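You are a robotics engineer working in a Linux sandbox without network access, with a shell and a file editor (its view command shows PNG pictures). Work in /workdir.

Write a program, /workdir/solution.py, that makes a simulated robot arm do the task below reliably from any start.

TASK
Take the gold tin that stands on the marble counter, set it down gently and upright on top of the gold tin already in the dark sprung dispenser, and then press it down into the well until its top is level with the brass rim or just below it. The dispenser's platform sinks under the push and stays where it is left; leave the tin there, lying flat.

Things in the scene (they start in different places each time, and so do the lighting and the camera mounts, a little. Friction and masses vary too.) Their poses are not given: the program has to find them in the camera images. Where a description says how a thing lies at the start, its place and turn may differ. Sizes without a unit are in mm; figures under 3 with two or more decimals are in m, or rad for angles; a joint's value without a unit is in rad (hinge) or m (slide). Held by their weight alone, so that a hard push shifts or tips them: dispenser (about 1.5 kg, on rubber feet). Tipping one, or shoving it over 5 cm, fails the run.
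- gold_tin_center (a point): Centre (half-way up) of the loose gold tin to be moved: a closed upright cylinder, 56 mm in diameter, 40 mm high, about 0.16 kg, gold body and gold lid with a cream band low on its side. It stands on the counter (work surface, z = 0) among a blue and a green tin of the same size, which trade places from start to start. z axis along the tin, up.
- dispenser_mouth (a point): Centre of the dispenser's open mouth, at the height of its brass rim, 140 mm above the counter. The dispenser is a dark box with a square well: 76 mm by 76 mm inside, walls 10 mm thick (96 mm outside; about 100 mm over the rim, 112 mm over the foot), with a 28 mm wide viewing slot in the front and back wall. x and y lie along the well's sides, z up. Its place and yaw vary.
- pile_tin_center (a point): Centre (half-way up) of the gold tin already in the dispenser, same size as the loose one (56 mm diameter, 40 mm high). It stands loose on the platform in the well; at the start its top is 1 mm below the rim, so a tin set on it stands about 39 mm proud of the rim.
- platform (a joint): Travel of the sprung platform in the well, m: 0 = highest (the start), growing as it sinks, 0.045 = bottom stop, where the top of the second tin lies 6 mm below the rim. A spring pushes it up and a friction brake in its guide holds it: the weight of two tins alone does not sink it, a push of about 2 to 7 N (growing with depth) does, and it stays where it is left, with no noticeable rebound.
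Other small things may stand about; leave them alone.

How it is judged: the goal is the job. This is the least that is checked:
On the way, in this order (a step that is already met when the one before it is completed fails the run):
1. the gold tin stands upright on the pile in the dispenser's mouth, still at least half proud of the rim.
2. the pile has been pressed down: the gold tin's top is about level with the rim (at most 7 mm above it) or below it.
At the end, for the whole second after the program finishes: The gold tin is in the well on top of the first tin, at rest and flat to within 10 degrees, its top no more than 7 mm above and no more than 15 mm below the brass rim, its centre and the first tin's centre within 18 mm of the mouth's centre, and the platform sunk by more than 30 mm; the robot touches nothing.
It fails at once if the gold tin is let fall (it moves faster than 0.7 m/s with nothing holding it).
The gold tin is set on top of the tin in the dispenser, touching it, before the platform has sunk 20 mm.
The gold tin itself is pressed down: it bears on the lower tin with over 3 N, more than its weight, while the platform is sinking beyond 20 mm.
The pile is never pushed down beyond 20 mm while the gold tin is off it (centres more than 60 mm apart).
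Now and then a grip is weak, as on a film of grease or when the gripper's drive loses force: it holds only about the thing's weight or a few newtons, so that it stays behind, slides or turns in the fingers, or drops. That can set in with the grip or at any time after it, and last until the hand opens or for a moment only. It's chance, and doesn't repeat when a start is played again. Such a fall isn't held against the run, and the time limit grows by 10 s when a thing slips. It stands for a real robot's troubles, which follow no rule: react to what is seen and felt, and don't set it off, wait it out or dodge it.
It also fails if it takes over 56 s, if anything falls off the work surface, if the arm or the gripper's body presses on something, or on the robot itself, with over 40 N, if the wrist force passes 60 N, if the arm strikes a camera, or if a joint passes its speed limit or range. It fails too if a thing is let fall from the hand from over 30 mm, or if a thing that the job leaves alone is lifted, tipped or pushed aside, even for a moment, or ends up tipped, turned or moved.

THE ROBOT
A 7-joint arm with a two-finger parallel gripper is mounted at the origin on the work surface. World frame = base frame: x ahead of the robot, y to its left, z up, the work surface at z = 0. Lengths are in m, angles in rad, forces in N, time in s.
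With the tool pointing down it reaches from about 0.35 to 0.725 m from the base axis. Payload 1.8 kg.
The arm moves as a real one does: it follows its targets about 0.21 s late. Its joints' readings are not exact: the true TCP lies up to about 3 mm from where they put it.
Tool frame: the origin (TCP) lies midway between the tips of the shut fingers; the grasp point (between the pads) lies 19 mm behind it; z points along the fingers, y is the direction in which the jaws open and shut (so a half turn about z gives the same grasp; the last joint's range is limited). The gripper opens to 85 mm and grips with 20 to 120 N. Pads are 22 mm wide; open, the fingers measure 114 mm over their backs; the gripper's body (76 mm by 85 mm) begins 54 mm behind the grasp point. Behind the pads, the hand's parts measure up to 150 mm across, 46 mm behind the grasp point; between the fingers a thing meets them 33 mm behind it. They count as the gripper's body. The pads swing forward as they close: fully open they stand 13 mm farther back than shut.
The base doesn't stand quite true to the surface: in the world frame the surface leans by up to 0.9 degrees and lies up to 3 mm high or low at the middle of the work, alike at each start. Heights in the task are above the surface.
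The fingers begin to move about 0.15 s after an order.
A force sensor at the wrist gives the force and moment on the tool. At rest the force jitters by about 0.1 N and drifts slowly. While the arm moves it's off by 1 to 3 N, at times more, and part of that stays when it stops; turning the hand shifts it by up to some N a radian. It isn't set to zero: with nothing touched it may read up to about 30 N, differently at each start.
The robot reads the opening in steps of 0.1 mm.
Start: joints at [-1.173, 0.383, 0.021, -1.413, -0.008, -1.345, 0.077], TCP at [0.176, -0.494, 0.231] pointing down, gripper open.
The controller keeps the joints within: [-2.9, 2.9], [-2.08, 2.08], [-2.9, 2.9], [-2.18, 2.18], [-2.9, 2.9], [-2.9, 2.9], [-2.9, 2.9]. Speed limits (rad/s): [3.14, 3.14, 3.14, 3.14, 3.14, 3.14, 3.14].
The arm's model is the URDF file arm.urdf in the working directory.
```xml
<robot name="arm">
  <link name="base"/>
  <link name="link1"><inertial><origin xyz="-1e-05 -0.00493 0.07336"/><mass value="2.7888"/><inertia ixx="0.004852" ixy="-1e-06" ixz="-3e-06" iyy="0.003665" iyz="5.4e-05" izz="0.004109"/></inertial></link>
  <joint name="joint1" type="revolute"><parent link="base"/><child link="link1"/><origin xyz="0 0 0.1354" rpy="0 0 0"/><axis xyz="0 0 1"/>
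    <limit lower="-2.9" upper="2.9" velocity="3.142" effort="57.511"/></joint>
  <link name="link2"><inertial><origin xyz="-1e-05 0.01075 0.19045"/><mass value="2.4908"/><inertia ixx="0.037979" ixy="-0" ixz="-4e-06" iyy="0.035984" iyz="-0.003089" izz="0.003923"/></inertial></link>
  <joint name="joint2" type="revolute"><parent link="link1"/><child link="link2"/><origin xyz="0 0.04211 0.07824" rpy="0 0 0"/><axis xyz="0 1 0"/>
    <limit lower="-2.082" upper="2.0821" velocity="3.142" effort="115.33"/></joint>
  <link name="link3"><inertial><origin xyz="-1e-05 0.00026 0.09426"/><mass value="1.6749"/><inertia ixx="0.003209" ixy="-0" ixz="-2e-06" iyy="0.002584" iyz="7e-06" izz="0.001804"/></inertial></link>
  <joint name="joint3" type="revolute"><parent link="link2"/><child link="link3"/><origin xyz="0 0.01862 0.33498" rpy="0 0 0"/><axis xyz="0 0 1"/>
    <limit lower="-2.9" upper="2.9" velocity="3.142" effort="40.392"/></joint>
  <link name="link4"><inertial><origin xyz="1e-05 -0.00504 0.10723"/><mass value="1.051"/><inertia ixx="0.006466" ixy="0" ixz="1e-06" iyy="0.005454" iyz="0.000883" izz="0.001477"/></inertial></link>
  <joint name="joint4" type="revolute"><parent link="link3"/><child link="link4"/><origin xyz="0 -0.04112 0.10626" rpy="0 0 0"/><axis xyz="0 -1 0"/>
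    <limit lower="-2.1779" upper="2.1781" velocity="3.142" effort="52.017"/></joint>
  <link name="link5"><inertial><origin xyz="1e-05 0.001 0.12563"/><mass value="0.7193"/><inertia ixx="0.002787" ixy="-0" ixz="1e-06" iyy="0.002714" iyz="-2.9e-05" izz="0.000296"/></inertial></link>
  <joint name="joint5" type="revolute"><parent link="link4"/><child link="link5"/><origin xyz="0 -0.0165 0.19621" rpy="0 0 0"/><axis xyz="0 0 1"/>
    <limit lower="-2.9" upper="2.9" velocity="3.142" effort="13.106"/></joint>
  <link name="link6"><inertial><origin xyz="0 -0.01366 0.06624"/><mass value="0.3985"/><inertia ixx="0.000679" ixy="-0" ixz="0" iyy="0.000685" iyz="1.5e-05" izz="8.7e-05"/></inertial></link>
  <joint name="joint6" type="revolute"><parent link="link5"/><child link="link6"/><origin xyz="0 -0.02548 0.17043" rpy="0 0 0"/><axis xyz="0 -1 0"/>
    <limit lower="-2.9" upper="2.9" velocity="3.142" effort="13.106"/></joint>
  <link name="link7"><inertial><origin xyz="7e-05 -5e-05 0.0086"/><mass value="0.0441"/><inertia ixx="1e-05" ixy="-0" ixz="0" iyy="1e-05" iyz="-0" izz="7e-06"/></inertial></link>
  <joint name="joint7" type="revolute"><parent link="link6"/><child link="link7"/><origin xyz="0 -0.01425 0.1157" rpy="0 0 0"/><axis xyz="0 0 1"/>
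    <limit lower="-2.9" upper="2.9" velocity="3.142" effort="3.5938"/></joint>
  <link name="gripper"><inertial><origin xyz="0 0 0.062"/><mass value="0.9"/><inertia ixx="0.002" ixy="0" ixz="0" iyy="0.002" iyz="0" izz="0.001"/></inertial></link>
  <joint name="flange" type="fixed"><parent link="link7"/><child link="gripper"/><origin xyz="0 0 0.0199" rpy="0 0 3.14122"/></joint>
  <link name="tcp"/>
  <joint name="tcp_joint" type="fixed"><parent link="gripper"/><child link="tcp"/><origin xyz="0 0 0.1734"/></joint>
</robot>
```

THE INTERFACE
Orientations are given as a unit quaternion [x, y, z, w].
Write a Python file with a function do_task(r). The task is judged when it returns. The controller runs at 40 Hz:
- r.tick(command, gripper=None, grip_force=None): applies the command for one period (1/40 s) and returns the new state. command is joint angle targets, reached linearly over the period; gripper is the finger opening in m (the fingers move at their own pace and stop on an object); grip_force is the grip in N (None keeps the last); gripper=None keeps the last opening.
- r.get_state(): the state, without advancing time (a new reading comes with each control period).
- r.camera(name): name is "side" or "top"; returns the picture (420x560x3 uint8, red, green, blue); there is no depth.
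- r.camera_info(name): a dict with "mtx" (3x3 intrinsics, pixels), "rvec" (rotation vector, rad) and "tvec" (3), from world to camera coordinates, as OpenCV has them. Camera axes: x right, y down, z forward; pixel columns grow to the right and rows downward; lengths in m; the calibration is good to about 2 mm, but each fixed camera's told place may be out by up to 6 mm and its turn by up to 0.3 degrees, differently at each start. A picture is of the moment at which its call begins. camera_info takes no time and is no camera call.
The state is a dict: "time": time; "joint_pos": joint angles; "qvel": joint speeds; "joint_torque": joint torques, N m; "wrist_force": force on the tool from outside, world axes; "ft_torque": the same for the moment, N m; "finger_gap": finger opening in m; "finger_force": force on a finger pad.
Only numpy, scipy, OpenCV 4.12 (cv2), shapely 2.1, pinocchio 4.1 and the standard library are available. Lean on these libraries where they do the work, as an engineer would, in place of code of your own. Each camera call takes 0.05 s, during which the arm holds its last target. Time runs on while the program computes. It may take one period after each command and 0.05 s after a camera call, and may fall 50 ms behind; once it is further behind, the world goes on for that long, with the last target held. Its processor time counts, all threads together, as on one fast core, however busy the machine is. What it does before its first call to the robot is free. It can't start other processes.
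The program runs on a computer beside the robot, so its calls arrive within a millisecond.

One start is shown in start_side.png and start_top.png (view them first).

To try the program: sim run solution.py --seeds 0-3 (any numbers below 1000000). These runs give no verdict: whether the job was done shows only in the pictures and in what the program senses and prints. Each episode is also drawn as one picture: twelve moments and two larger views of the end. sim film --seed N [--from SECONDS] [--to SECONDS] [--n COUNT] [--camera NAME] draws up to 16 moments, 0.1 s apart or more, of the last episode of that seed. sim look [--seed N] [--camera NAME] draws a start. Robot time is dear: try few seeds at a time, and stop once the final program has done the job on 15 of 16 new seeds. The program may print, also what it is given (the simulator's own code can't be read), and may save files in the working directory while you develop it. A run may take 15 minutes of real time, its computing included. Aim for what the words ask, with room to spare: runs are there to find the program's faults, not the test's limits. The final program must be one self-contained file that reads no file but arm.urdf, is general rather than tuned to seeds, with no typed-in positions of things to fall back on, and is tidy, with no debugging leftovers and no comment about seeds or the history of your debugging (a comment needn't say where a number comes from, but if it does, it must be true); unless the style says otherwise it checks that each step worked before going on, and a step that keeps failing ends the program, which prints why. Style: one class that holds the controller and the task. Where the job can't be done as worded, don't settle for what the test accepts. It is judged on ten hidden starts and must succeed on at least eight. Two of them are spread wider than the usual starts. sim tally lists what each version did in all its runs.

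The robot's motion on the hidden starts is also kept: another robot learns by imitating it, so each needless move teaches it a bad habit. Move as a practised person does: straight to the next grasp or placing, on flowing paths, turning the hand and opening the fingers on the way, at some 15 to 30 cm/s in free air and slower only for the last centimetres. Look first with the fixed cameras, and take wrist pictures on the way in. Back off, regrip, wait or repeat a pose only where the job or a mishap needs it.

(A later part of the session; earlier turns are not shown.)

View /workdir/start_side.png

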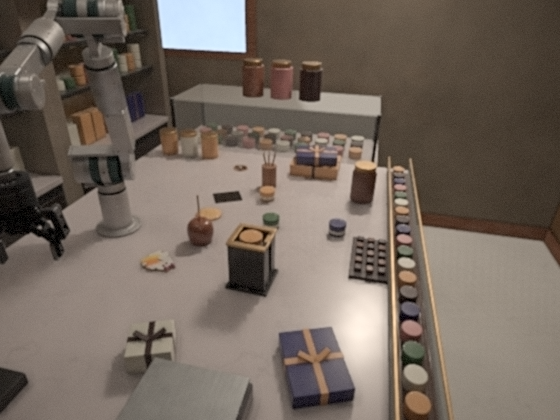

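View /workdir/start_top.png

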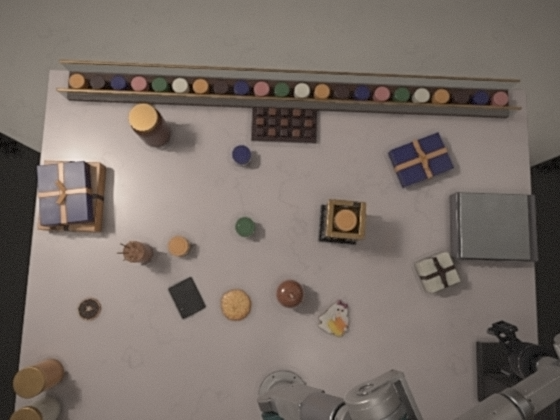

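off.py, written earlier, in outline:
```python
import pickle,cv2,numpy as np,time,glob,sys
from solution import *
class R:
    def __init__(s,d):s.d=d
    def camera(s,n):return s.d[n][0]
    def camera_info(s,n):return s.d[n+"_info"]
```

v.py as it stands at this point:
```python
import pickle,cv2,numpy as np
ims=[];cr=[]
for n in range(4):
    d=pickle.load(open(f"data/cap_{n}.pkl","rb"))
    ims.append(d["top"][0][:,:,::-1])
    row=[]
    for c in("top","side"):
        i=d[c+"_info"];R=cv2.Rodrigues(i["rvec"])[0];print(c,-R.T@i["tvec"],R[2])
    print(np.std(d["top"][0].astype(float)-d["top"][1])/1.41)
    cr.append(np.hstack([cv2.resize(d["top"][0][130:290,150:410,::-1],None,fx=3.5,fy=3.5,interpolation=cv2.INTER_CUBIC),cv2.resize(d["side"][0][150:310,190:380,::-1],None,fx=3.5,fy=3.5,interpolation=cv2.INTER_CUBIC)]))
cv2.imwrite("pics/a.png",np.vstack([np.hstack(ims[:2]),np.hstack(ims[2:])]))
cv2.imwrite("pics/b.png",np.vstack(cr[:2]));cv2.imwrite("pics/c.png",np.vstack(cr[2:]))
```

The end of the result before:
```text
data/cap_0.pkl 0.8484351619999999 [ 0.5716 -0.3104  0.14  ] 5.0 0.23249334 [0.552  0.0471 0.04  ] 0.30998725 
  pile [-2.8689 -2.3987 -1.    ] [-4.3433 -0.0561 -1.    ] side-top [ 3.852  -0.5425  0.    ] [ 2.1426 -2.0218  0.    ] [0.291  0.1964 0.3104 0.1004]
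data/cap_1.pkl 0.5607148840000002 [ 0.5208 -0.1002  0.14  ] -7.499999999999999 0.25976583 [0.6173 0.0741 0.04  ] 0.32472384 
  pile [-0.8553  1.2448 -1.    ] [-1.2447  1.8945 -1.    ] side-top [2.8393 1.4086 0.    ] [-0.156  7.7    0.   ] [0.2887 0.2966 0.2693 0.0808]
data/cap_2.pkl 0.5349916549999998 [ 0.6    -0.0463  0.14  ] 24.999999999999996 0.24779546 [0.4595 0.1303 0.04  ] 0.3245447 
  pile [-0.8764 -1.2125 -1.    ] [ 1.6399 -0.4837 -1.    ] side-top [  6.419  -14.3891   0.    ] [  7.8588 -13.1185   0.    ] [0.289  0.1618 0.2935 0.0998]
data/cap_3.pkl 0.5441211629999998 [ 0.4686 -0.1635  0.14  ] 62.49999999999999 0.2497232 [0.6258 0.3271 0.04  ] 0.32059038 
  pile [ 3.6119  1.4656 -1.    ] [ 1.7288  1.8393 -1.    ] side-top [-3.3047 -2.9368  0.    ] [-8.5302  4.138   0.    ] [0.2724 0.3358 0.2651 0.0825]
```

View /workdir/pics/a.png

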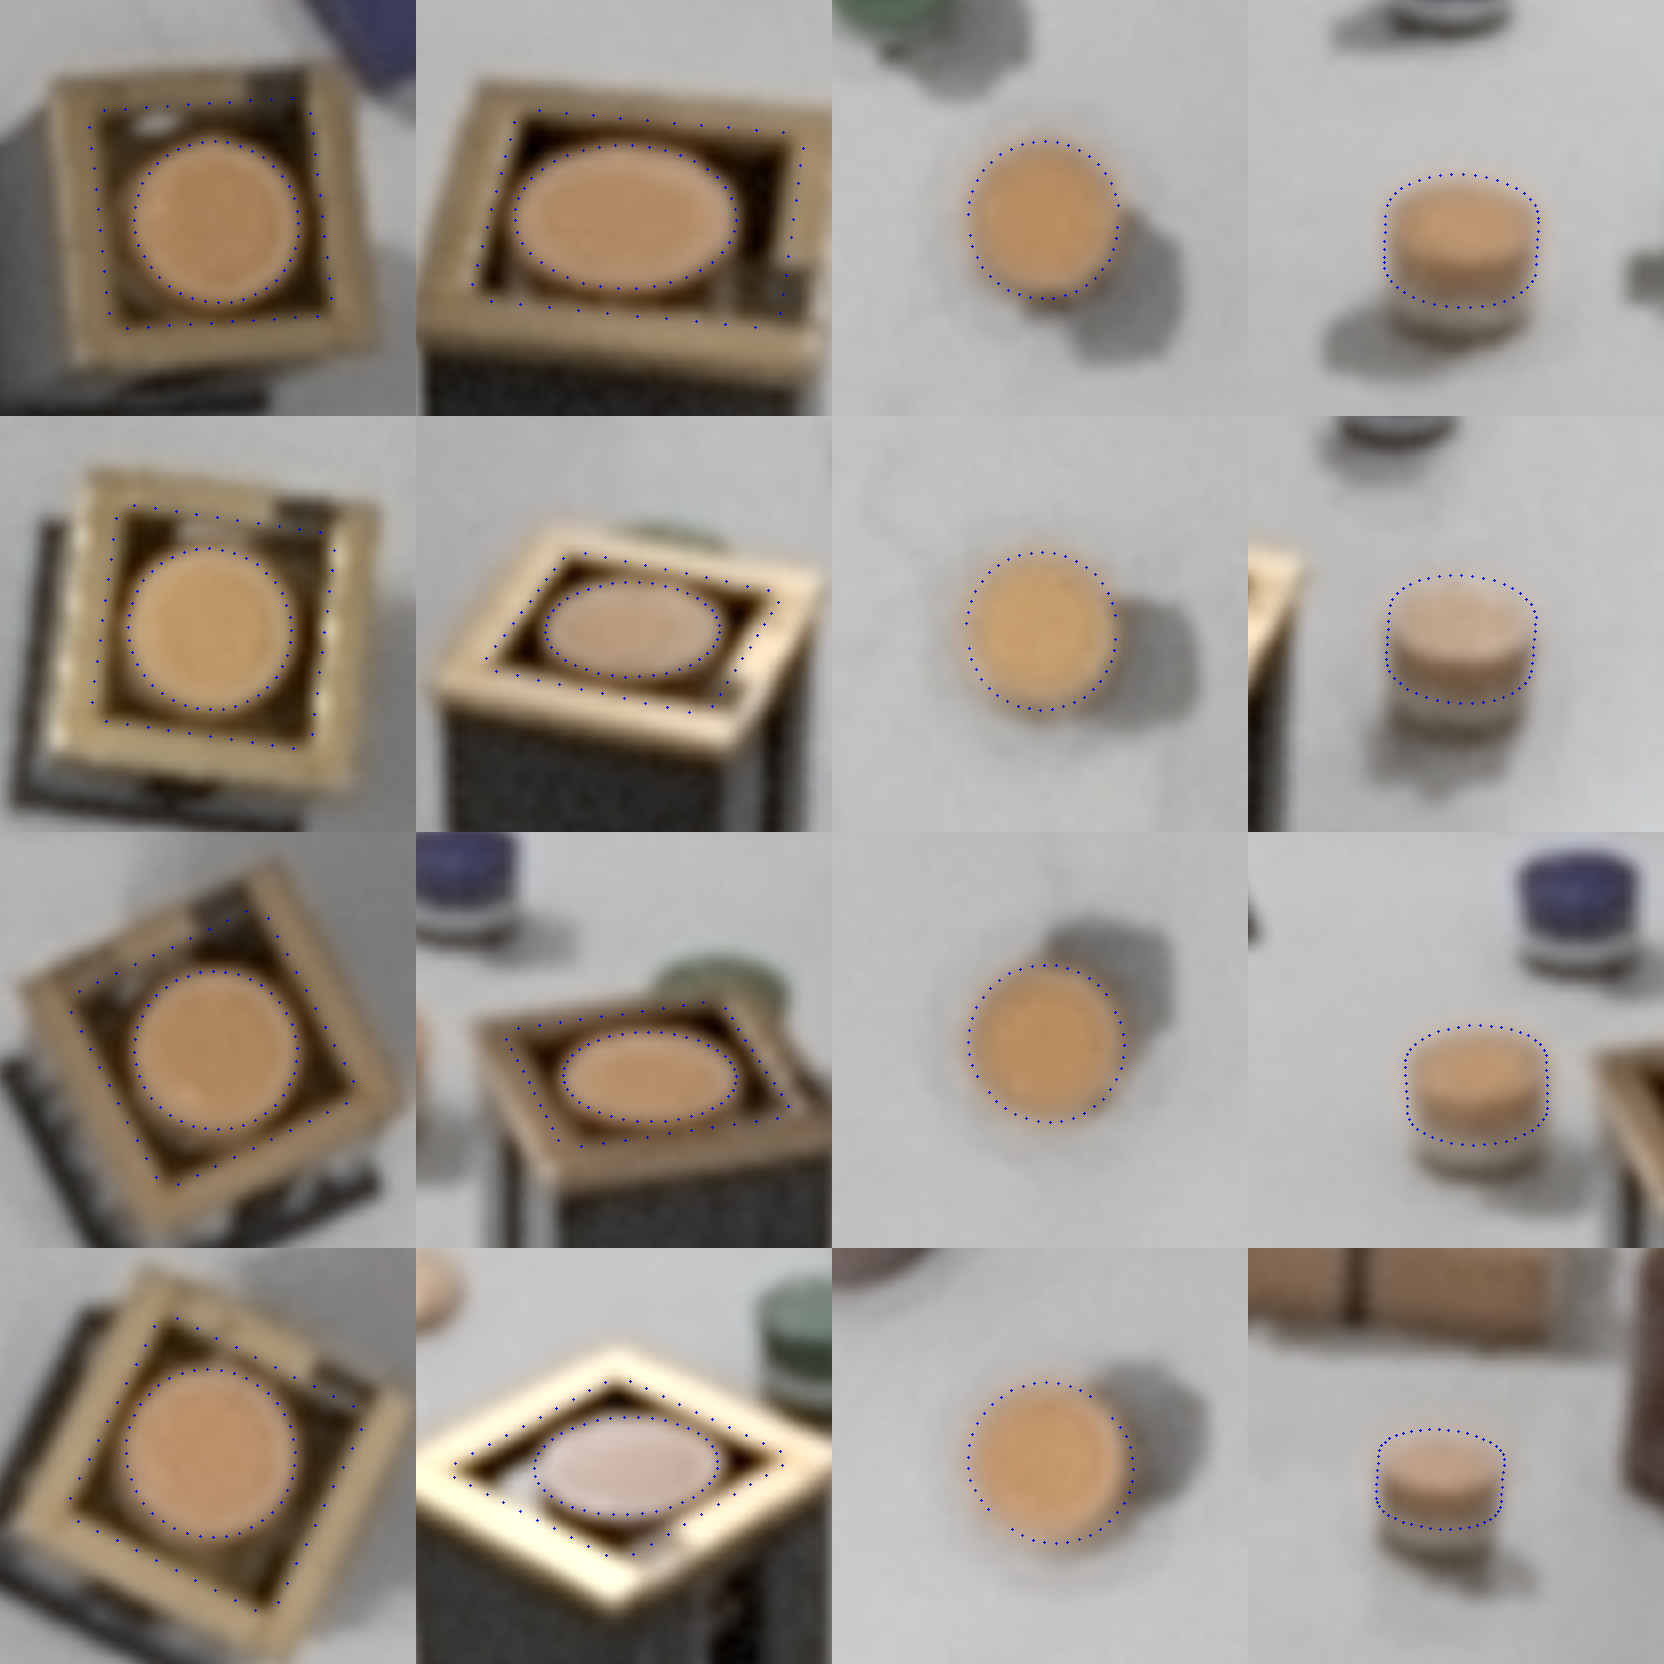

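```bash
cd /workdir; cp solution.py percep.py; cat >> solution.py <<'E'

    # ---- motion

    def pose(self, q):
        pin.framesForwardKinematics(self.model, self.data, np.asarray(q, float))
        return self.data.oMf[self.tcp_frame].copy()

    @property
    def tcp(self):
        return self.pose(self.state["joint_pos"]).translation

    def solve(self, goal):
        q = self.q.copy()
        for _ in range(4):
            now = self.pose(q)
            error = np.r_[goal.translation - now.translation, pin.log3(goal.rotation @ now.rotation.T)]
            J = pin.computeFrameJacobian(self.model, self.data, q, self.tcp_frame, pin.LOCAL_WORLD_ALIGNED)
            J[:, 2] *= 0.05
            dq = J.T @ np.linalg.solve(J @ J.T + 1e-6 * np.eye(6), error)
            dq[2] *= 0.05
            q += dq
        return q

    def command(self, goal):
        self.q, self.goal = self.solve(goal), goal
        self.state = self.r.tick(self.q, self.opening, self.grip)

    def hold(self, seconds):
        for _ in range(round(seconds / DT)):
            self.command(self.goal)

    @staticmethod
    def facing(jaw):
        """Tool pointing down with the jaws along the heading jaw."""
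        return np.column_stack([np.cross(unit(jaw), -UP), unit(jaw), -UP])

    def path(self, points, speeds, rotation=None, blend=0.09):
        points = np.array([self.goal.translation, *points])
        legs = np.diff(points, axis=0)
        lengths = np.linalg.norm(legs, axis=1)
        ends = np.cumsum(lengths)
        s = np.linspace(0, ends[-1], max(int(ends[-1] / 0.001), 8))
        line = np.column_stack([np.interp(s, np.r_[0, ends], c) for c in points.T])
        for i in range(len(legs) - 1):
            cut = min(blend, lengths[i] * (0.5 if i else 0.8), lengths[i + 1] * 0.5)
            bend = legs[i + 1] / lengths[i + 1] - legs[i] / lengths[i]
            line += np.outer(np.maximum(cut - abs(s - ends[i]), 0) ** 2 / (4 * cut), bend)
        steps = np.linalg.norm(np.diff(line, axis=0), axis=1)
        heading = np.diff(line, axis=0) / steps[:, None]
        curvature = np.linalg.norm(np.diff(heading, axis=0), axis=1) / steps[1:]
        v = np.array(speeds)[np.searchsorted(ends[:-1], s)]
        v[1:-1] = np.minimum(v[1:-1], np.sqrt(ACCEL / (curvature + 1e-9)))
        v[0] = v[-1] = 0
        run = 2 * ACCEL * np.r_[0, np.cumsum(steps)]
        v = np.sqrt(np.minimum(np.minimum.accumulate(v ** 2 - run) + run,
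                               np.minimum.accumulate((v ** 2 + run)[::-1])[::-1] - run).clip(0))
        t = np.r_[0, np.cumsum(2 * steps / (v[1:] + v[:-1]))]
        ticks = np.arange(1, np.ceil(t[-1] / DT) + 1) * DT
        positions = np.column_stack([np.interp(ticks, t, c) for c in line.T])
        start = self.goal.rotation.copy()
        turn = np.zeros(3) if rotation is None else pin.log3(rotation @ start.T)
        shares = smoothstep(np.interp(ticks, t, s) / (0.85 * ends[-1]))
        return [pin.SE3(pin.exp3(turn * share) @ start, p) for p, share in zip(positions, shares)]

    def run(self):
        self.state = self.r.get_state()
        self.q = np.array(self.state["joint_pos"]); self.goal = self.pose(self.q)
        self.opening, self.grip = OPEN, GRIP
        top, side = self.look("top"), self.look("side")
        mouth, yaw, _ = self.find_dispenser(top)
        lid, _ = self.find_tin(top, mouth)
        ms, _ = self.fit_outline(side, side.light, mouth, self.well_outline(yaw), 8)
        sight = mouth - side.eye
        h = np.arctan2(sight[1], sight[0])
        depth, lat = unit(h), unit(h + np.pi / 2)
        shift = 0.5 * ((ms - mouth) @ lat) * lat + 0.2 * ((ms - mouth) @ depth) * depth
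        print(mouth, lid, ms, shift, self.r.get_state()["time"])
        g = (lid + shift) * [1, 1, 0] + GRASP_Z * UP
        R = self.facing(h + np.pi / 2)
        for p in self.path([g * [1, 1, 0] + 0.23 * UP, g + 0.04 * UP, g], [FAST, FAST, NEAR], R, 0.15): self.command(p)
        self.hold(0.3)
        self.r.camera("side")
        self.opening = 0
        self.hold(0.8)
        self.r.camera("side")
        m = (mouth + shift) * [1, 1, 0]
        for p in self.path([g + 0.19 * UP, m + 0.2 * UP, m + 0.17 * UP], [FAST, FAST, NEAR]): self.command(p)
        self.hold(0.4)
        self.r.camera("side"); self.r.camera("top")
        for p in self.path([m + 0.135 * UP], [CREEP]):
            self.command(p)
            if p.translation[2] > 0.164: f0 = self.state["wrist_force"][2]
            if self.state["wrist_force"][2] - f0 > 2.5: break
        self.hold(0.6)
        self.r.camera("side")
        self.opening = OPEN
        self.hold(0.6)
        z = self.goal.translation[2]
        for p in self.path([m + (z + 0.045) * UP], [FAST]): self.command(p)
        self.hold(0.3)
        self.r.camera("side")
        self.opening, self.grip = 0, 20
        self.hold(1.2)
        for p in self.path([m + 0.12 * UP], [0.02]):
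            self.command(p)
            if p.translation[2] > z + 0.041: f0 = self.state["wrist_force"][2]
            if self.state["wrist_force"][2] - f0 > 11: break
        self.hold(0.1)
        for p in self.path([m + 0.22 * UP], [FAST]): self.command(p)
        self.hold(0.4)
        self.r.camera("side"); self.r.camera("top")


def do_task(r):
    TinLoader(r).run()
E
cat > wrap.txt <<'E'


_do_task = do_task
def do_task(r):
    import pickle, os
    class P:
        log = []; pics = []
        def tick(s, q, gripper=None, grip_force=None):
            st = r.tick(q, gripper, grip_force); s.log.append(dict(st, cmd=np.array(q), op=gripper)); return st
        def get_state(s): return r.get_state()
        def camera_info(s, n): return r.camera_info(n)
        def camera(s, n):
            st = r.get_state(); im = r.camera(n); s.pics.append((n, st, im)); return im
    p = P()
    try:
        _do_task(p)
    finally:
        key = "%d" % (abs(r.camera_info("top")["tvec"][0]) * 1e6)
        print("key", key)
        pickle.dump(dict(log=p.log, pics=p.pics, info={n: r.camera_info(n) for n in ("top", "side")}), open(f"data/run_{key}.pkl", "wb"))
E
cat solution.py wrap.txt > dev.py; sim run dev.py --seeds 0-1
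```

```text
seed 0: ran (21.34 s, 0.22 s of it while the program computed)
  peaks (forces smoothed over 0.04 s; joint_speed as a share of its limit): {'wrist_N': 22.31, 'joint_speed': 0.3}
  printed:
    [ 0.46859071 -0.16350551  0.14      ] [0.62583094 0.32714299 0.04      ] [ 0.46528601 -0.16644235  0.14      ] [-0.00181653 -0.00096205  0.        ] 0.3167
    key 31113
seed 1: ran (19.27 s, 0.17 s of it while the program computed)
  peaks (forces smoothed over 0.04 s; joint_speed as a share of its limit): {'wrist_N': 20.33, 'joint_speed': 0.28}
  printed:
    [ 0.60003536 -0.04634774  0.14      ] [0.45946989 0.13031728 0.04      ] [ 0.60645431 -0.06073685  0.14      ] [ 0.00258848 -0.00269765 -0.        ] 0.2667
    key 51306
seed 0 drawn, picture: /workdir/pics/film_6_0.png
seed 1 drawn, picture: /workdir/pics/film_6_1.png
2 run
```

```bash
cd /workdir; python -c "import matplotlib" ; cat > plot.py <<'E'
import pickle,sys,cv2,numpy as np
from off import *
def load(k):
    d=pickle.load(open(f"data/run_{k}.pkl","rb"));L=TinLoader(None);g=d["log"]
    d["t"]=np.array([s["time"] for s in g]);d["p"]=np.array([L.pose(s["joint_pos"]).translation for s in g]);d["c"]=np.array([L.pose(s["cmd"]).translation for s in g])
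    d["f"]=np.array([s["wrist_force"] for s in g]);d["f"]-=d["f"][0];d["gap"]=np.array([s["finger_gap"] for s in g]);d["ff"]=np.array([s["finger_force"] for s in g]);d["m"]=np.array([s["ft_torque"] for s in g]);d["m"]-=d["m"][0]
    return d
def panel(t,ys,name,W=1500,H=230):
    im=np.full((H,W,3),255,np.uint8);lo=min(y.min() for y in ys);hi=max(y.max() for y in ys)+1e-9
    X=lambda a:(60+(a-t[0])/(t[-1]-t[0])*(W-70));Y=lambda a:H-15-(a-lo)/(hi-lo)*(H-30)
    for a in np.arange(np.ceil(t[0]),t[-1]):cv2.line(im,(int(X(a)),0),(int(X(a)),H),(220,)*3);cv2.putText(im,"%d"%a,(int(X(a)),H-2),0,.4,(0,0,0))
    for a in np.linspace(lo,hi,6):cv2.line(im,(60,int(Y(a))),(W,int(Y(a))),(220,)*3);cv2.putText(im,"%.4g"%a,(0,int(Y(a))),0,.4,(0,0,0))
    for y,c in zip(ys,[(0,0,255),(0,150,0),(255,0,0)]):cv2.polylines(im,[np.c_[X(t),Y(y)].astype(np.int32)],0,c)
    cv2.putText(im,name,(70,14),0,.5,(0,0,0));return im
if __name__=="__main__":
    d=load(sys.argv[1]);t=d["t"]
    cv2.imwrite(f"pics/p_{sys.argv[1]}.png",np.vstack([panel(t,[d["c"][:,2],d["p"][:,2]],"z"),panel(t,[np.linalg.norm(np.gradient(d["p"],t,axis=0),axis=1)],"speed"),panel(t,np.clip(d["f"].T,-12,12),"f",H=400),panel(t,[d["gap"]*1e3,d["ff"]],"gap,ff"),panel(t,d["m"].T,"m")]))
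E
python plot.py 31113; python plot.py 51306
python - <<'E'
from plot import *
rows=[]
for k in (31113,51306):
    d=load(k);L=TinLoader(None);row=[]
    for n,st,im in d["pics"][2:]:
        i=d["info"][n];p=L.pose(st["joint_pos"]).translation
        u=cv2.projectPoints(p[None],i["rvec"],i["tvec"],i["mtx"],None)[0].ravel()
        row.append(cv2.resize(cv2.getRectSubPix(im[:,:,::-1].copy(),(80,80),tuple(u)),None,fx=5,fy=5,interpolation=cv2.INTER_CUBIC))
    rows+=[np.hstack(row[:4]),np.hstack(row[4:])]
cv2.imwrite("pics/a.png",np.vstack(rows))
E
```

View /workdir/pics/film_6_0.png

View /workdir/pics/p_31113.png

View /workdir/pics/a.png

```text
Traceback (most recent call last):
  File "<string>", line 1, in <module>
    import matplotlib
ModuleNotFoundError: No module named 'matplotlib'
```

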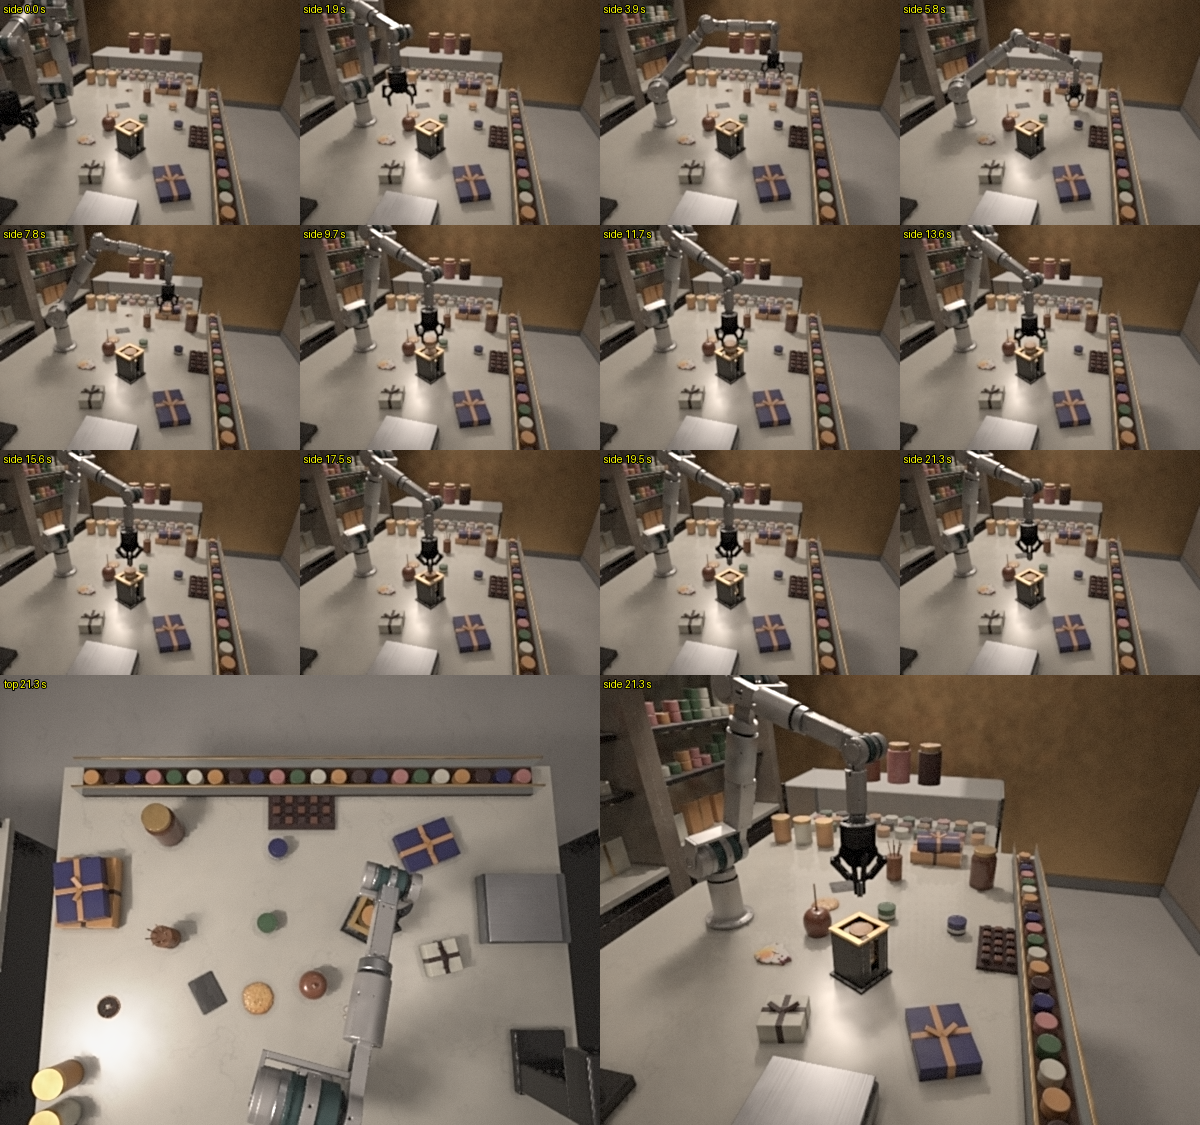

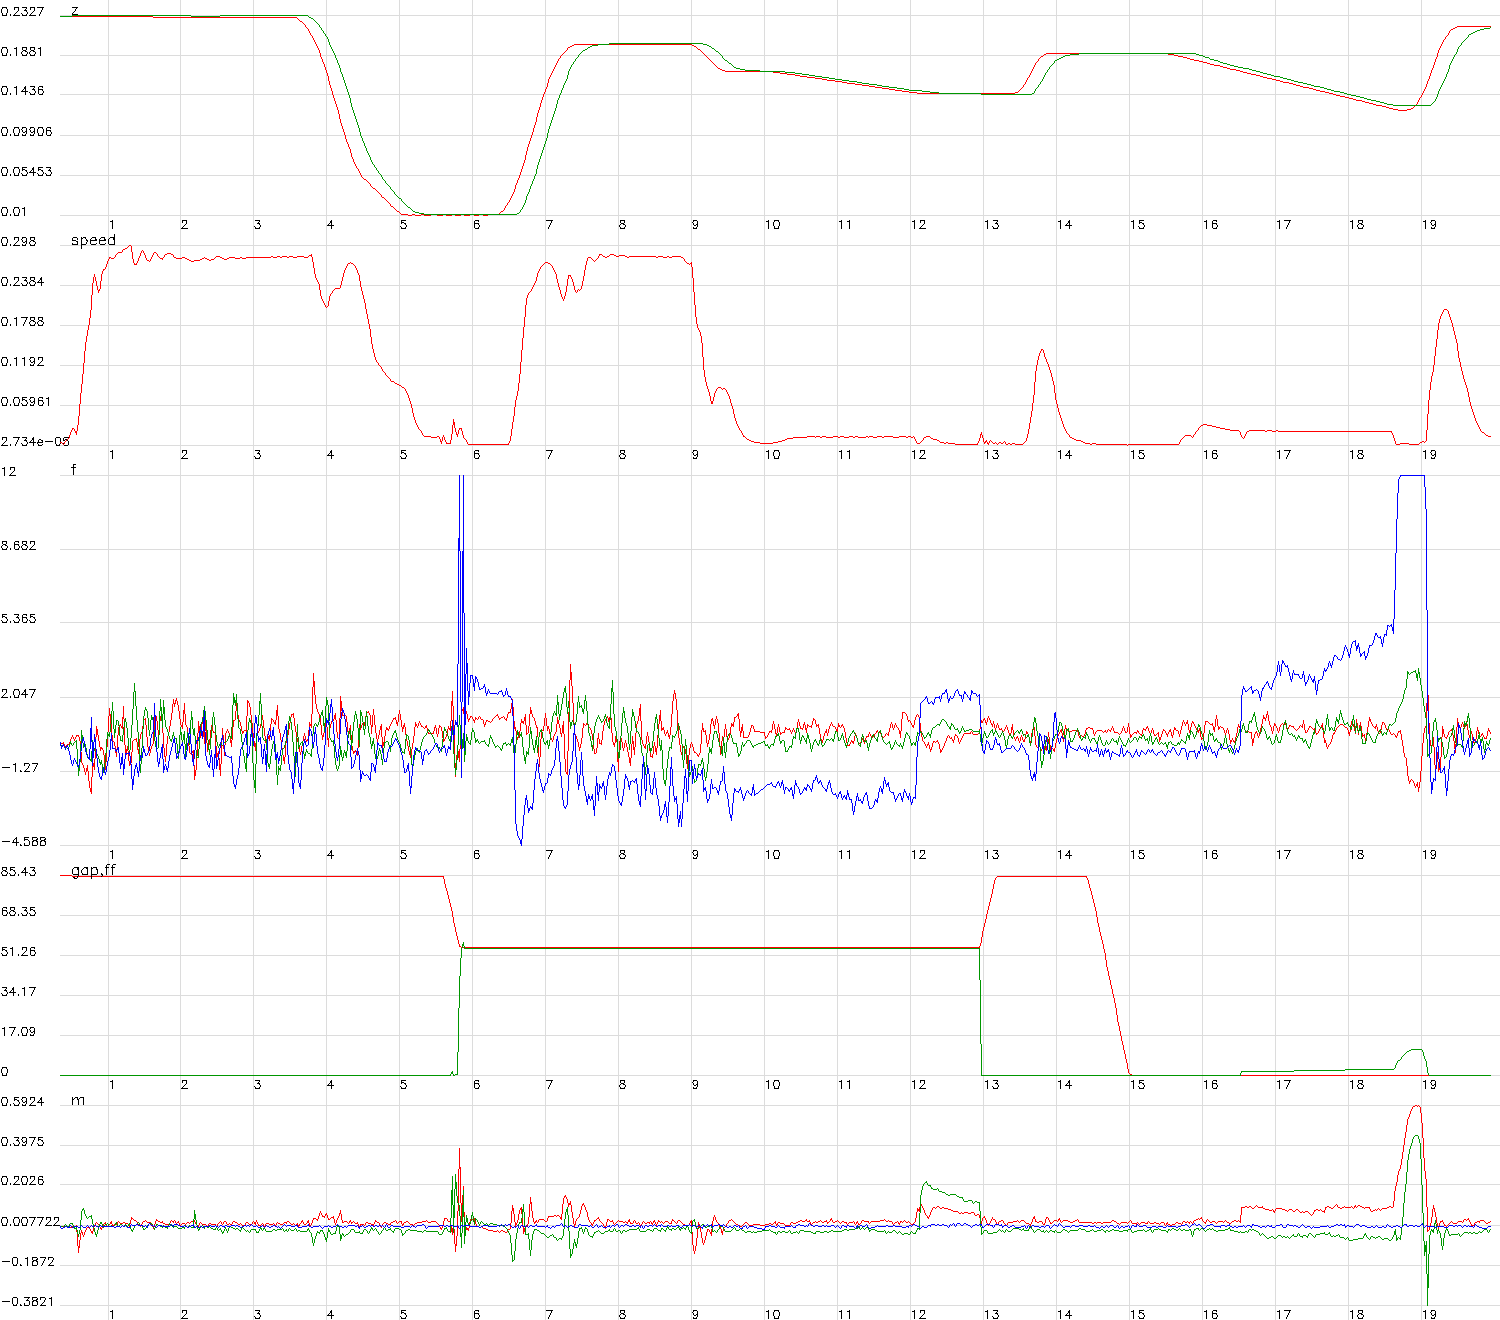

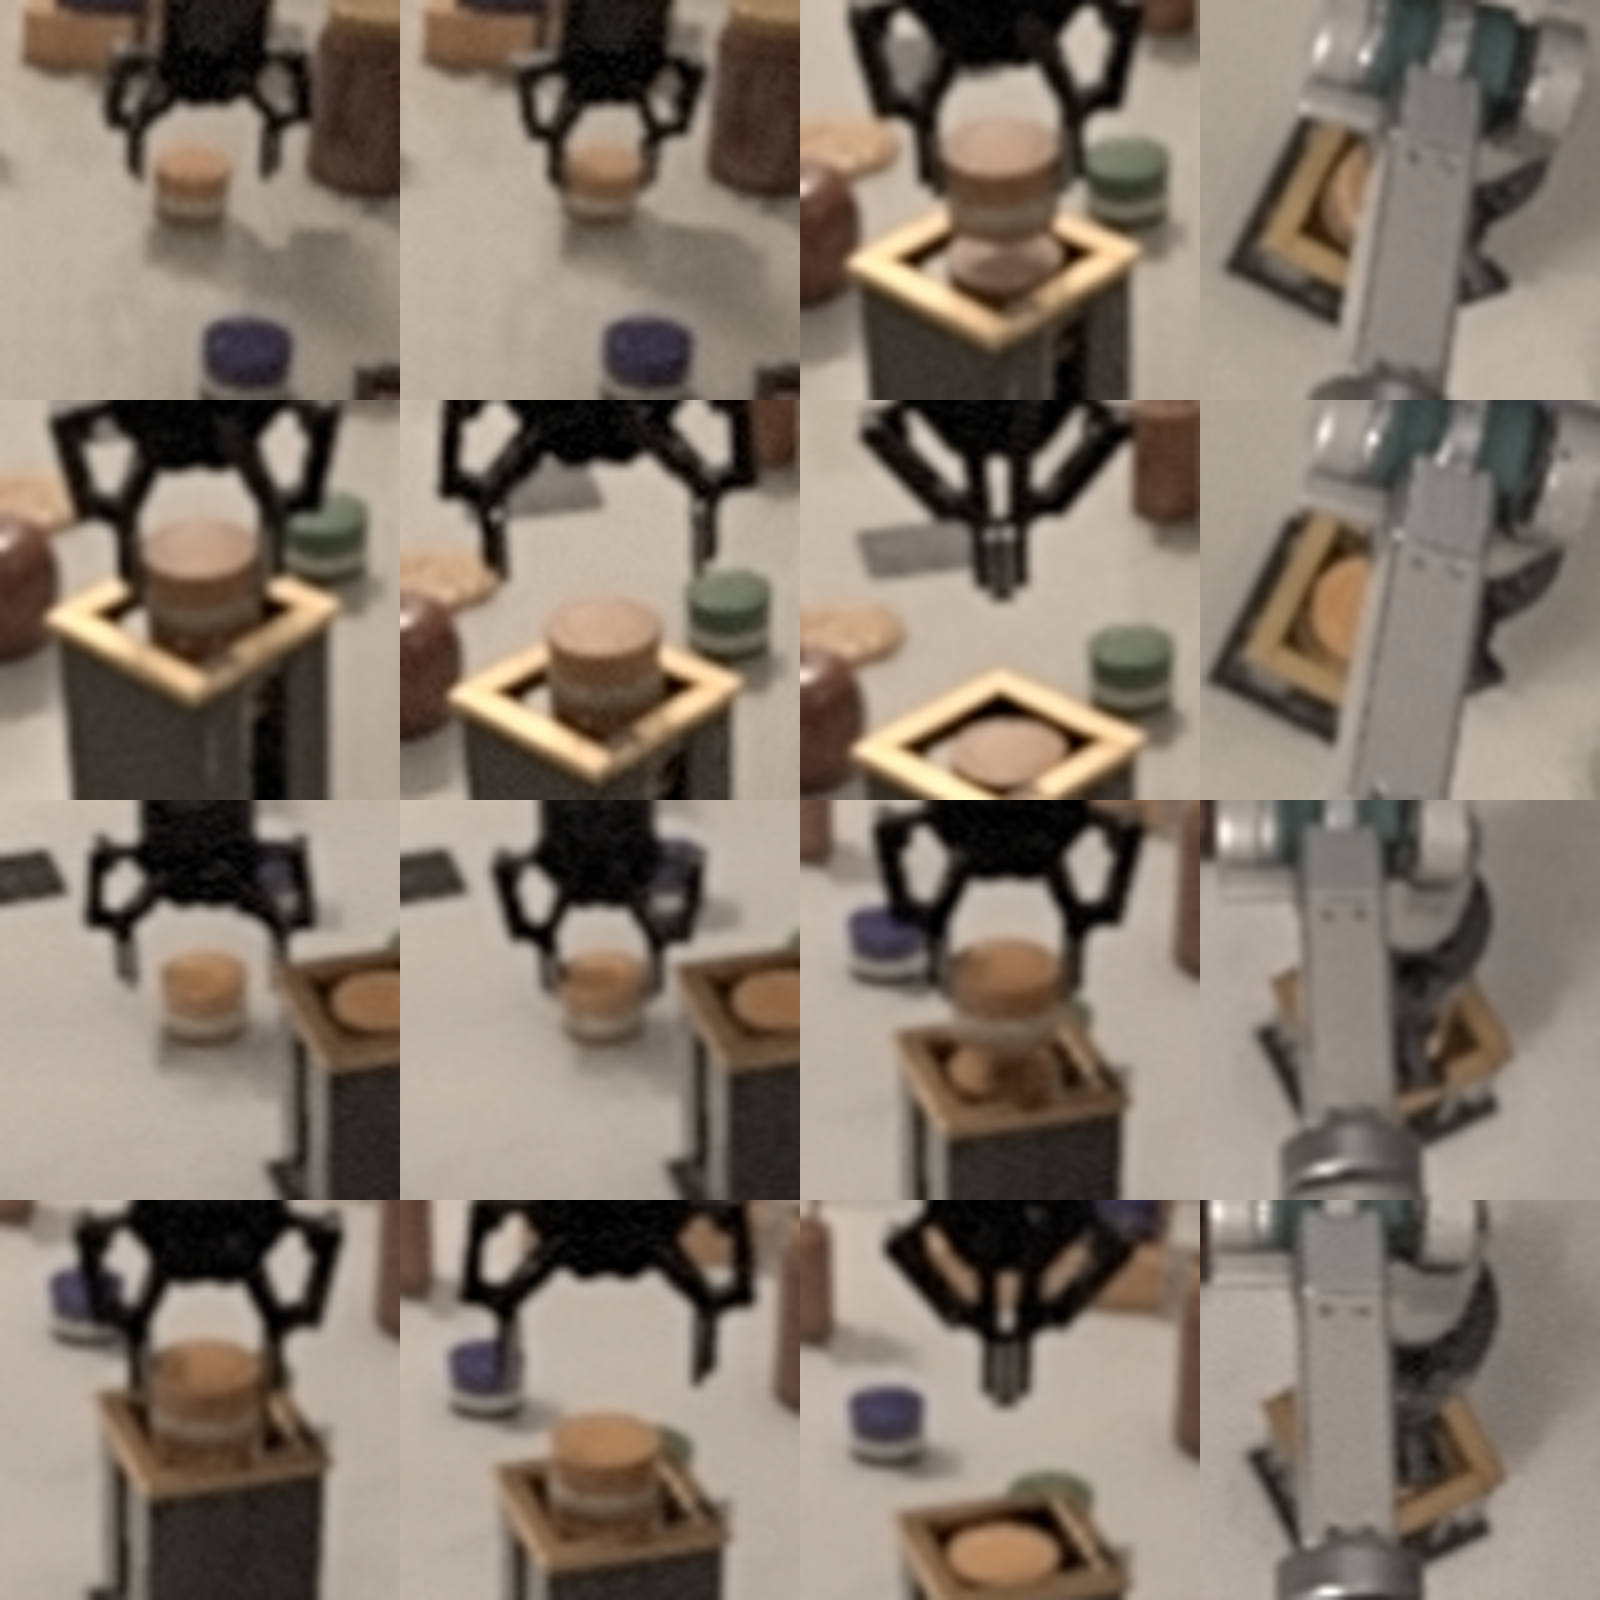

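```bash
cd /workdir; python - <<'E'
from plot import *
np.set_printoptions(precision=2,suppress=True,linewidth=200)
for k in (31113,51306):
    d=load(k);t=d["t"];print(k)
    def show(i0,a,b,s=1):
        for i in range(i0-a,i0+b,s):print("%.3f"%t[i],d["c"][i]*1e3,(d["p"][i]-d["c"][i])*1e3,d["f"][i],d["gap"][i]*1e3,round(d["ff"][i],2),d["m"][i])
        print()
    i=np.argmax(d["ff"]>10);show(i,24,12,2)
    j=i+80+np.argmax((d["f"][i+80:,2]>0.8)&(d["p"][i+80:,2]<0.165));show(j,4,26,2)
    c=np.argmax(d["gap"]<0.001);m=c+20+np.argmax(d["ff"][c+20:]>.2);show(m,3,4)
    b=m+np.argmax(d["f"][m:,2]>9);show(b,4,5)
E
```

```text
31113
5.167 [624.01 326.18  10.  ] [-0.65  1.39  5.33] [-0.19 -1.2  -1.27] 84.96 0.0 [ 0.01 -0.02  0.  ]
5.217 [624.01 326.18  10.  ] [-0.43  0.84  3.25] [ 0.88 -0.46 -0.2 ] 84.96 0.0 [ 0.02 -0.02 -0.  ]
5.267 [624.01 326.18  10.  ] [-0.12  0.33  2.02] [ 0.97 -0.44 -0.37] 84.96 0.0 [ 0.02 -0.02  0.01]
5.317 [624.01 326.18  10.  ] [ 0.19 -0.22  1.27] [ 0.74  0.12 -0.96] 84.96 0.0 [ 0.02 -0.03  0.01]
5.367 [624.01 326.18  10.  ] [ 0.48 -0.65  0.87] [ 0.76  0.36 -0.29] 84.96 0.0 [ 0.03 -0.03 -0.01]
5.467 [624.01 326.18  10.  ] [ 1.02 -1.66  0.45] [ 0.42  0.23 -0.28] 84.96 0.0 [ 0.02 -0.02  0.  ]
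5.517 [624.01 326.18  10.  ] [ 1.28 -2.14  0.36] [ 0.29 -0.21 -0.09] 84.96 0.0 [ 0.02 -0.02  0.  ]
5.567 [624.01 326.18  10.  ] [ 1.55 -2.67  0.33] [ 0.7  -0.4  -0.28] 84.96 0.0 [-0.01 -0.04  0.  ]
5.617 [624.01 326.18  10.  ] [ 1.21 -2.06  0.28] [ 0.12  0.68 -0.12] 82.6 0.0 [ 0.04 -0.01  0.  ]
5.667 [624.01 326.18  10.  ] [ 1.17 -2.03  0.2 ] [ 0.72  0.24 -0.17] 76.11 0.0 [ 0.02 -0.02 -0.  ]
5.717 [624.01 326.18  10.  ] [ 1.19 -2.05  0.33] [2.29 0.94 1.01] 69.384 1.58 [-0.04  0.24  0.  ]
5.767 [624.01 326.18  10.  ] [-0.58 -2.79  0.29] [-1.52 -1.44  1.  ] 62.186 0.36 [-0.12  0.25 -0.  ]
5.817 [624.01 326.18  10.  ] [-0.49 -2.14  0.27] [-0.83  1.2  17.85] 54.98799999999999 38.21 [ 0.38  0.1  -0.01]
5.867 [624.01 326.18  10.  ] [ 0.67 -1.93  0.46] [ 1.58  0.41 14.67] 54.63399999999999 56.42 [0.2  0.18 0.  ]
5.917 [624.01 326.18  10.  ] [ 0.37 -1.56  0.49] [1.38 0.36 4.21] 54.63399999999999 54.24 [-0.01  0.05  0.  ]
5.967 [624.01 326.18  10.  ] [ 0.33 -1.56  0.47] [ 1.16 -0.08  3.  ] 54.63399999999999 54.24 [0.03 0.01 0.  ]
6.017 [624.01 326.18  10.  ] [ 0.35 -1.59  0.49] [0.93 0.41 2.34] 54.63399999999999 54.24 [0.04 0.01 0.  ]
6.067 [624.01 326.18  10.  ] [ 0.36 -1.57  0.51] [1.03 0.16 2.84] 54.63399999999999 54.24 [0.   0.03 0.  ]

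12.042 [ 466.77 -164.47  146.13] [-0.03 -0.05  2.38] [ 0.68  0.02 -2.44] 54.63399999999999 54.01 [ 0.02 -0.04  0.01]
12.092 [ 466.77 -164.47  145.53] [-0.04 -0.06  2.6 ] [ 1.27  0.48 -0.02] 54.63399999999999 54.01 [ 0.09 -0.01  0.  ]
12.142 [ 466.77 -164.47  144.93] [-0.03 -0.12  3.13] [0.68 0.5  1.77] 54.63399999999999 54.09 [ 0.12  0.14 -0.01]
12.192 [ 466.77 -164.47  144.93] [ 0.02 -0.11  2.81] [0.02 0.17 1.95] 54.63399999999999 54.11 [ 0.07  0.21 -0.  ]
12.242 [ 466.77 -164.47  144.93] [ 0.1  -0.06  2.16] [0.02 0.46 1.74] 54.63399999999999 54.12 [0.04 0.2  0.01]
12.292 [ 466.77 -164.47  144.93] [ 0.1  -0.05  1.57] [-0.28  0.54  1.84] 54.63399999999999 54.12 [0.08 0.19 0.01]
12.342 [ 466.77 -164.47  144.93] [ 0.12 -0.02  1.14] [0.03 0.73 2.04] 54.63399999999999 54.12 [0.09 0.18 0.01]
12.392 [ 466.77 -164.47  144.93] [ 0.09 -0.04  0.82] [-0.08  0.79  2.09] 54.63399999999999 54.12 [0.1  0.17 0.01]
12.442 [ 466.77 -164.47  144.93] [ 0.1  -0.07  0.61] [-0.29  1.05  2.21] 54.63399999999999 54.12 [0.09 0.17 0.01]
12.492 [ 466.77 -164.47  144.93] [ 0.11 -0.06  0.47] [0.13 0.88 2.37] 54.63399999999999 54.13 [0.09 0.16 0.01]
12.542 [ 466.77 -164.47  144.93] [ 0.08 -0.06  0.36] [0.2  0.59 2.08] 54.63399999999999 54.13 [0.08 0.16 0.01]
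12.592 [ 466.77 -164.47  144.93] [ 0.08 -0.05  0.27] [0.01 0.79 2.02] 54.63399999999999 54.13 [0.07 0.15 0.02]
12.642 [ 466.77 -164.47  144.93] [ 0.09 -0.07  0.22] [0.26 0.62 2.36] 54.63399999999999 54.13 [0.07 0.15 0.01]
12.692 [ 466.77 -164.47  144.93] [ 0.09 -0.06  0.17] [0.2  0.53 2.09] 54.63399999999999 54.13 [0.07 0.14 0.  ]
12.742 [ 466.77 -164.47  144.93] [ 0.09 -0.07  0.13] [0.43 0.51 2.31] 54.63399999999999 54.13 [0.07 0.12 0.01]

16.467 [ 466.77 -164.47  170.96] [ 0.05 -0.14  4.16] [ 0.32  0.16 -0.25] 0.0 0.0 [ 0.02 -0.03 -0.01]
16.492 [ 466.77 -164.47  170.46] [ 0.04 -0.15  4.13] [ 0.82  0.3  -0.45] 0.0 0.0 [ 0.03 -0.03 -0.  ]
16.517 [ 466.77 -164.47  169.96] [ 0.03 -0.15  4.1 ] [ 0.58  0.74 -0.1 ] 0.0 0.0 [ 0.02 -0.03 -0.  ]
16.542 [ 466.77 -164.47  169.46] [ 0.03 -0.15  4.19] [0.54 0.51 2.03] 0.0 1.58 [ 0.09 -0.03  0.  ]
16.567 [ 466.77 -164.47  168.96] [ 0.03 -0.16  4.5 ] [0.84 0.88 2.54] 0.0 1.44 [ 0.09 -0.03  0.  ]
16.592 [ 466.77 -164.47  168.46] [ 0.03 -0.17  4.72] [0.48 0.45 2.28] 0.0 1.33 [ 0.1  -0.03 -0.  ]
16.617 [ 466.77 -164.47  167.96] [ 0.04 -0.19  4.78] [0.55 0.44 2.36] 0.0 1.35 [ 0.1  -0.03  0.  ]

18.567 [ 466.77 -164.47  128.96] [ 0.22 -0.1   4.05] [0.53 0.81 5.22] 0.0 2.5 [ 0.1  -0.07 -0.  ]
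18.592 [ 466.77 -164.47  128.46] [ 0.22 -0.09  4.04] [0.39 0.77 5.28] 0.0 2.51 [ 0.09 -0.06 -0.  ]
18.617 [ 466.77 -164.47  127.96] [ 0.22 -0.09  4.04] [0.39 0.86 4.89] 0.0 2.53 [ 0.1  -0.05  0.  ]
18.642 [ 466.77 -164.47  127.46] [ 0.22 -0.14  4.39] [0.31 0.96 7.48] 0.0 3.36 [ 0.19 -0.01  0.  ]
18.667 [ 466.77 -164.47  126.96] [ 0.18 -0.11  4.86] [0.23 1.25 9.47] 0.0 4.97 [ 0.2  -0.07  0.01]
18.692 [ 466.77 -164.47  126.46] [ 0.21 -0.14  5.35] [ 0.48  1.49 11.77] 0.0 6.14 [ 0.27 -0.05  0.  ]
18.717 [ 466.77 -164.47  126.46] [ 0.2  -0.14  5.31] [ 0.56  1.67 13.21] 0.0 6.75 [ 0.28 -0.07 -0.  ]
18.742 [ 466.77 -164.47  126.46] [ 0.22 -0.18  5.28] [ 0.01  1.84 15.4 ] 0.0 7.78 [0.35 0.02 0.  ]
18.767 [ 466.77 -164.47  126.46] [ 0.3  -0.2   5.25] [-0.63  2.28 16.93] 0.0 8.69 [0.41 0.14 0.01]

51306
4.217 [462.06 127.62  10.  ] [-0.19  1.84  5.97] [-1.05 -1.21 -0.39] 84.96 0.0 [-0.01  0.    0.  ]
4.267 [462.06 127.62  10.  ] [-0.2   1.56  3.72] [-0.73 -0.77 -0.08] 84.96 0.0 [-0.01  0.01  0.  ]
4.317 [462.06 127.62  10.  ] [-0.18  1.28  2.27] [-0.76 -0.67 -0.17] 84.96 0.0 [-0.    0.01  0.  ]
4.367 [462.06 127.62  10.  ] [-0.06  0.95  1.42] [-1.12 -0.68  0.39] 84.96 0.0 [-0.    0.01 -0.01]
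4.417 [462.06 127.62  10.  ] [0.01 0.67 0.9 ] [-1.08 -0.72  0.1 ] 84.96 0.0 [-0.01  0.    0.  ]
4.517 [462.06 127.62  10.  ] [0.09 0.28 0.38] [-0.96 -0.73 -0.13] 84.96 0.0 [-0.01  0.    0.  ]
4.567 [462.06 127.62  10.  ] [0.12 0.2  0.29] [-1.14 -0.55 -0.23] 84.96 0.0 [0.   0.01 0.  ]
4.617 [462.06 127.62  10.  ] [0.09 0.11 0.19] [-1.17 -0.76 -0.16] 84.96 0.0 [-0.01  0.   -0.  ]
4.667 [462.06 127.62  10.  ] [0.11 0.1  0.18] [-1.26 -0.9  -0.3 ] 82.6 0.0 [0.   0.01 0.01]
4.717 [462.06 127.62  10.  ] [0.06 0.06 0.11] [-1.27 -0.56 -0.22] 76.11 0.0 [-0.    0.01 -0.  ]
4.767 [462.06 127.62  10.  ] [0.02 0.02 0.08] [-1.22 -0.2  -0.24] 69.384 0.0 [-0.01  0.01  0.01]
4.817 [462.06 127.62  10.  ] [0.01 0.02 0.07] [-1.13 -0.29 -0.22] 62.186 0.0 [-0.01  0.   -0.  ]
4.867 [462.06 127.62  10.  ] [ 0.39 -0.13  0.36] [-3.19  1.55 26.17] 54.98799999999999 36.49 [ 0.37 -0.06  0.02]
4.917 [462.06 127.62  10.  ] [ 0.48 -0.39  0.53] [-1.31  0.34 11.42] 54.63399999999999 54.5 [0.02 0.09 0.  ]
4.967 [462.06 127.62  10.  ] [ 0.37 -0.34  0.53] [-2.05  0.5  11.24] 54.63399999999999 54.46 [0.18 0.08 0.01]
5.017 [462.06 127.62  10.  ] [ 0.36 -0.4   0.52] [-1.74 -0.18  9.41] 54.63399999999999 54.23 [0.07 0.04 0.  ]
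5.067 [462.06 127.62  10.  ] [ 0.36 -0.37  0.54] [-1.59 -0.29  8.39] 54.63399999999999 54.06 [0.11 0.03 0.01]
5.117 [462.06 127.62  10.  ] [ 0.35 -0.35  0.53] [-1.14 -0.31  7.74] 54.63399999999999 54.0 [0.05 0.02 0.  ]

9.867 [602.62 -49.05 148.53] [0.02 0.07 2.38] [-1.04 -0.82 -1.38] 54.63399999999999 53.39 [ 0. -0.  0.]
9.917 [602.62 -49.05 147.93] [0.04 0.01 2.53] [-1.65 -0.51 -0.02] 54.63399999999999 53.45 [0.04 0.02 0.  ]
9.967 [602.62 -49.05 147.33] [ 0.09 -0.01  3.08] [-1.66 -0.4   1.48] 54.63399999999999 53.43 [0.07 0.01 0.  ]
10.017 [602.62 -49.05 147.33] [ 0.1  -0.03  3.06] [-1.59 -0.11  2.86] 54.63399999999999 53.42 [ 0.07  0.02 -0.01]
10.067 [602.62 -49.05 147.33] [ 0.12 -0.    2.9 ] [-1.28 -0.47  3.4 ] 54.63399999999999 53.43 [ 0.03  0.01 -0.  ]
10.117 [602.62 -49.05 147.33] [0.11 0.01 2.4 ] [-1.37 -1.07  3.44] 54.63399999999999 53.44 [-0.02  0.02 -0.  ]
10.167 [602.62 -49.05 147.33] [ 0.1  -0.    1.85] [-1.33 -0.68  4.09] 54.63399999999999 53.45 [-0.   -0.    0.01]
10.217 [602.62 -49.05 147.33] [ 0.11 -0.01  1.4 ] [-0.71 -0.9   3.34] 54.63399999999999 53.45 [ 0.03 -0.01  0.02]
10.267 [602.62 -49.05 147.33] [ 0.1  -0.01  1.06] [-0.76 -0.78  3.39] 54.63399999999999 53.45 [ 0.03 -0.03  0.01]
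10.317 [602.62 -49.05 147.33] [ 0.1  -0.04  0.82] [-0.82 -0.87  3.47] 54.63399999999999 53.45 [ 0.02 -0.02  0.01]
10.367 [602.62 -49.05 147.33] [0.1 0.  0.6] [-1.11 -0.67  3.39] 54.63399999999999 53.45 [ 0.02 -0.02  0.  ]
10.417 [602.62 -49.05 147.33] [ 0.1  -0.02  0.45] [-0.95 -0.36  3.33] 54.63399999999999 53.45 [ 0.03 -0.02  0.01]
10.467 [602.62 -49.05 147.33] [ 0.1  -0.03  0.35] [-0.99 -0.62  3.44] 54.63399999999999 53.45 [ 0.01 -0.02  0.01]
10.517 [602.62 -49.05 147.33] [ 0.1  -0.    0.26] [-0.91 -0.76  3.74] 54.63399999999999 53.45 [ 0.02 -0.03  0.01]
10.567 [602.62 -49.05 147.33] [0.11 0.01 0.19] [-1.01 -0.49  3.33] 54.63399999999999 53.45 [ 0.   -0.03  0.01]

14.342 [602.62 -49.05 172.35] [0.11 0.12 4.25] [-1.48 -0.6   0.5 ] 0.0 0.0 [-0.01  0.   -0.  ]
14.367 [602.62 -49.05 171.85] [0.12 0.19 4.2 ] [-1.44 -0.65  0.18] 0.0 0.0 [-0.01  0.01  0.01]
14.392 [602.62 -49.05 171.35] [0.09 0.24 4.14] [-1.22 -0.71  0.2 ] 0.0 0.0 [-0.01  0.01  0.  ]
14.417 [602.62 -49.05 170.85] [0.09 0.26 4.11] [-1.56 -0.45  1.64] 0.0 1.9 [ 0.04 -0.    0.  ]
14.442 [602.62 -49.05 170.35] [0.12 0.21 4.49] [-1.47 -0.18  2.24] 0.0 1.5 [0.08 0.04 0.01]
14.467 [602.62 -49.05 169.85] [0.08 0.22 4.94] [-1.53  0.21  3.39] 0.0 1.71 [ 0.09  0.01 -0.  ]
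14.492 [602.62 -49.05 169.35] [0.1  0.21 5.27] [-1.28  0.16  4.1 ] 0.0 1.8 [0.1  0.02 0.  ]

16.442 [602.62 -49.05 130.35] [0.28 0.31 4.32] [-1.23 -0.13  6.1 ] 0.0 2.94 [ 0.09  0.03 -0.  ]
16.467 [602.62 -49.05 129.85] [0.3  0.3  4.35] [-1.22 -0.13  5.69] 0.0 2.95 [0.08 0.02 0.01]
16.492 [602.62 -49.05 129.35] [0.29 0.29 4.36] [-1.56 -0.11  6.12] 0.0 2.97 [0.09 0.02 0.  ]
16.517 [602.62 -49.05 128.85] [0.29 0.29 4.37] [-1.69 -0.24  5.95] 0.0 2.98 [0.08 0.02 0.  ]
16.542 [602.62 -49.05 128.35] [0.27 0.28 4.52] [-1.63  0.36 10.38] 0.0 5.59 [ 0.17  0.01 -0.  ]
16.567 [602.62 -49.05 127.85] [0.26 0.29 5.03] [-1.57  0.29  8.82] 0.0 4.28 [0.16 0.02 0.  ]
16.592 [602.62 -49.05 127.35] [0.28 0.27 5.48] [-1.24  0.59 11.02] 0.0 5.43 [0.21 0.03 0.  ]
16.617 [602.62 -49.05 126.85] [0.24 0.24 5.96] [-1.17  1.01 12.25] 0.0 5.94 [0.24 0.02 0.01]
16.642 [602.62 -49.05 126.85] [0.31 0.25 5.95] [-1.53  0.9  13.67] 0.0 6.68 [ 0.28  0.16 -0.  ]
```

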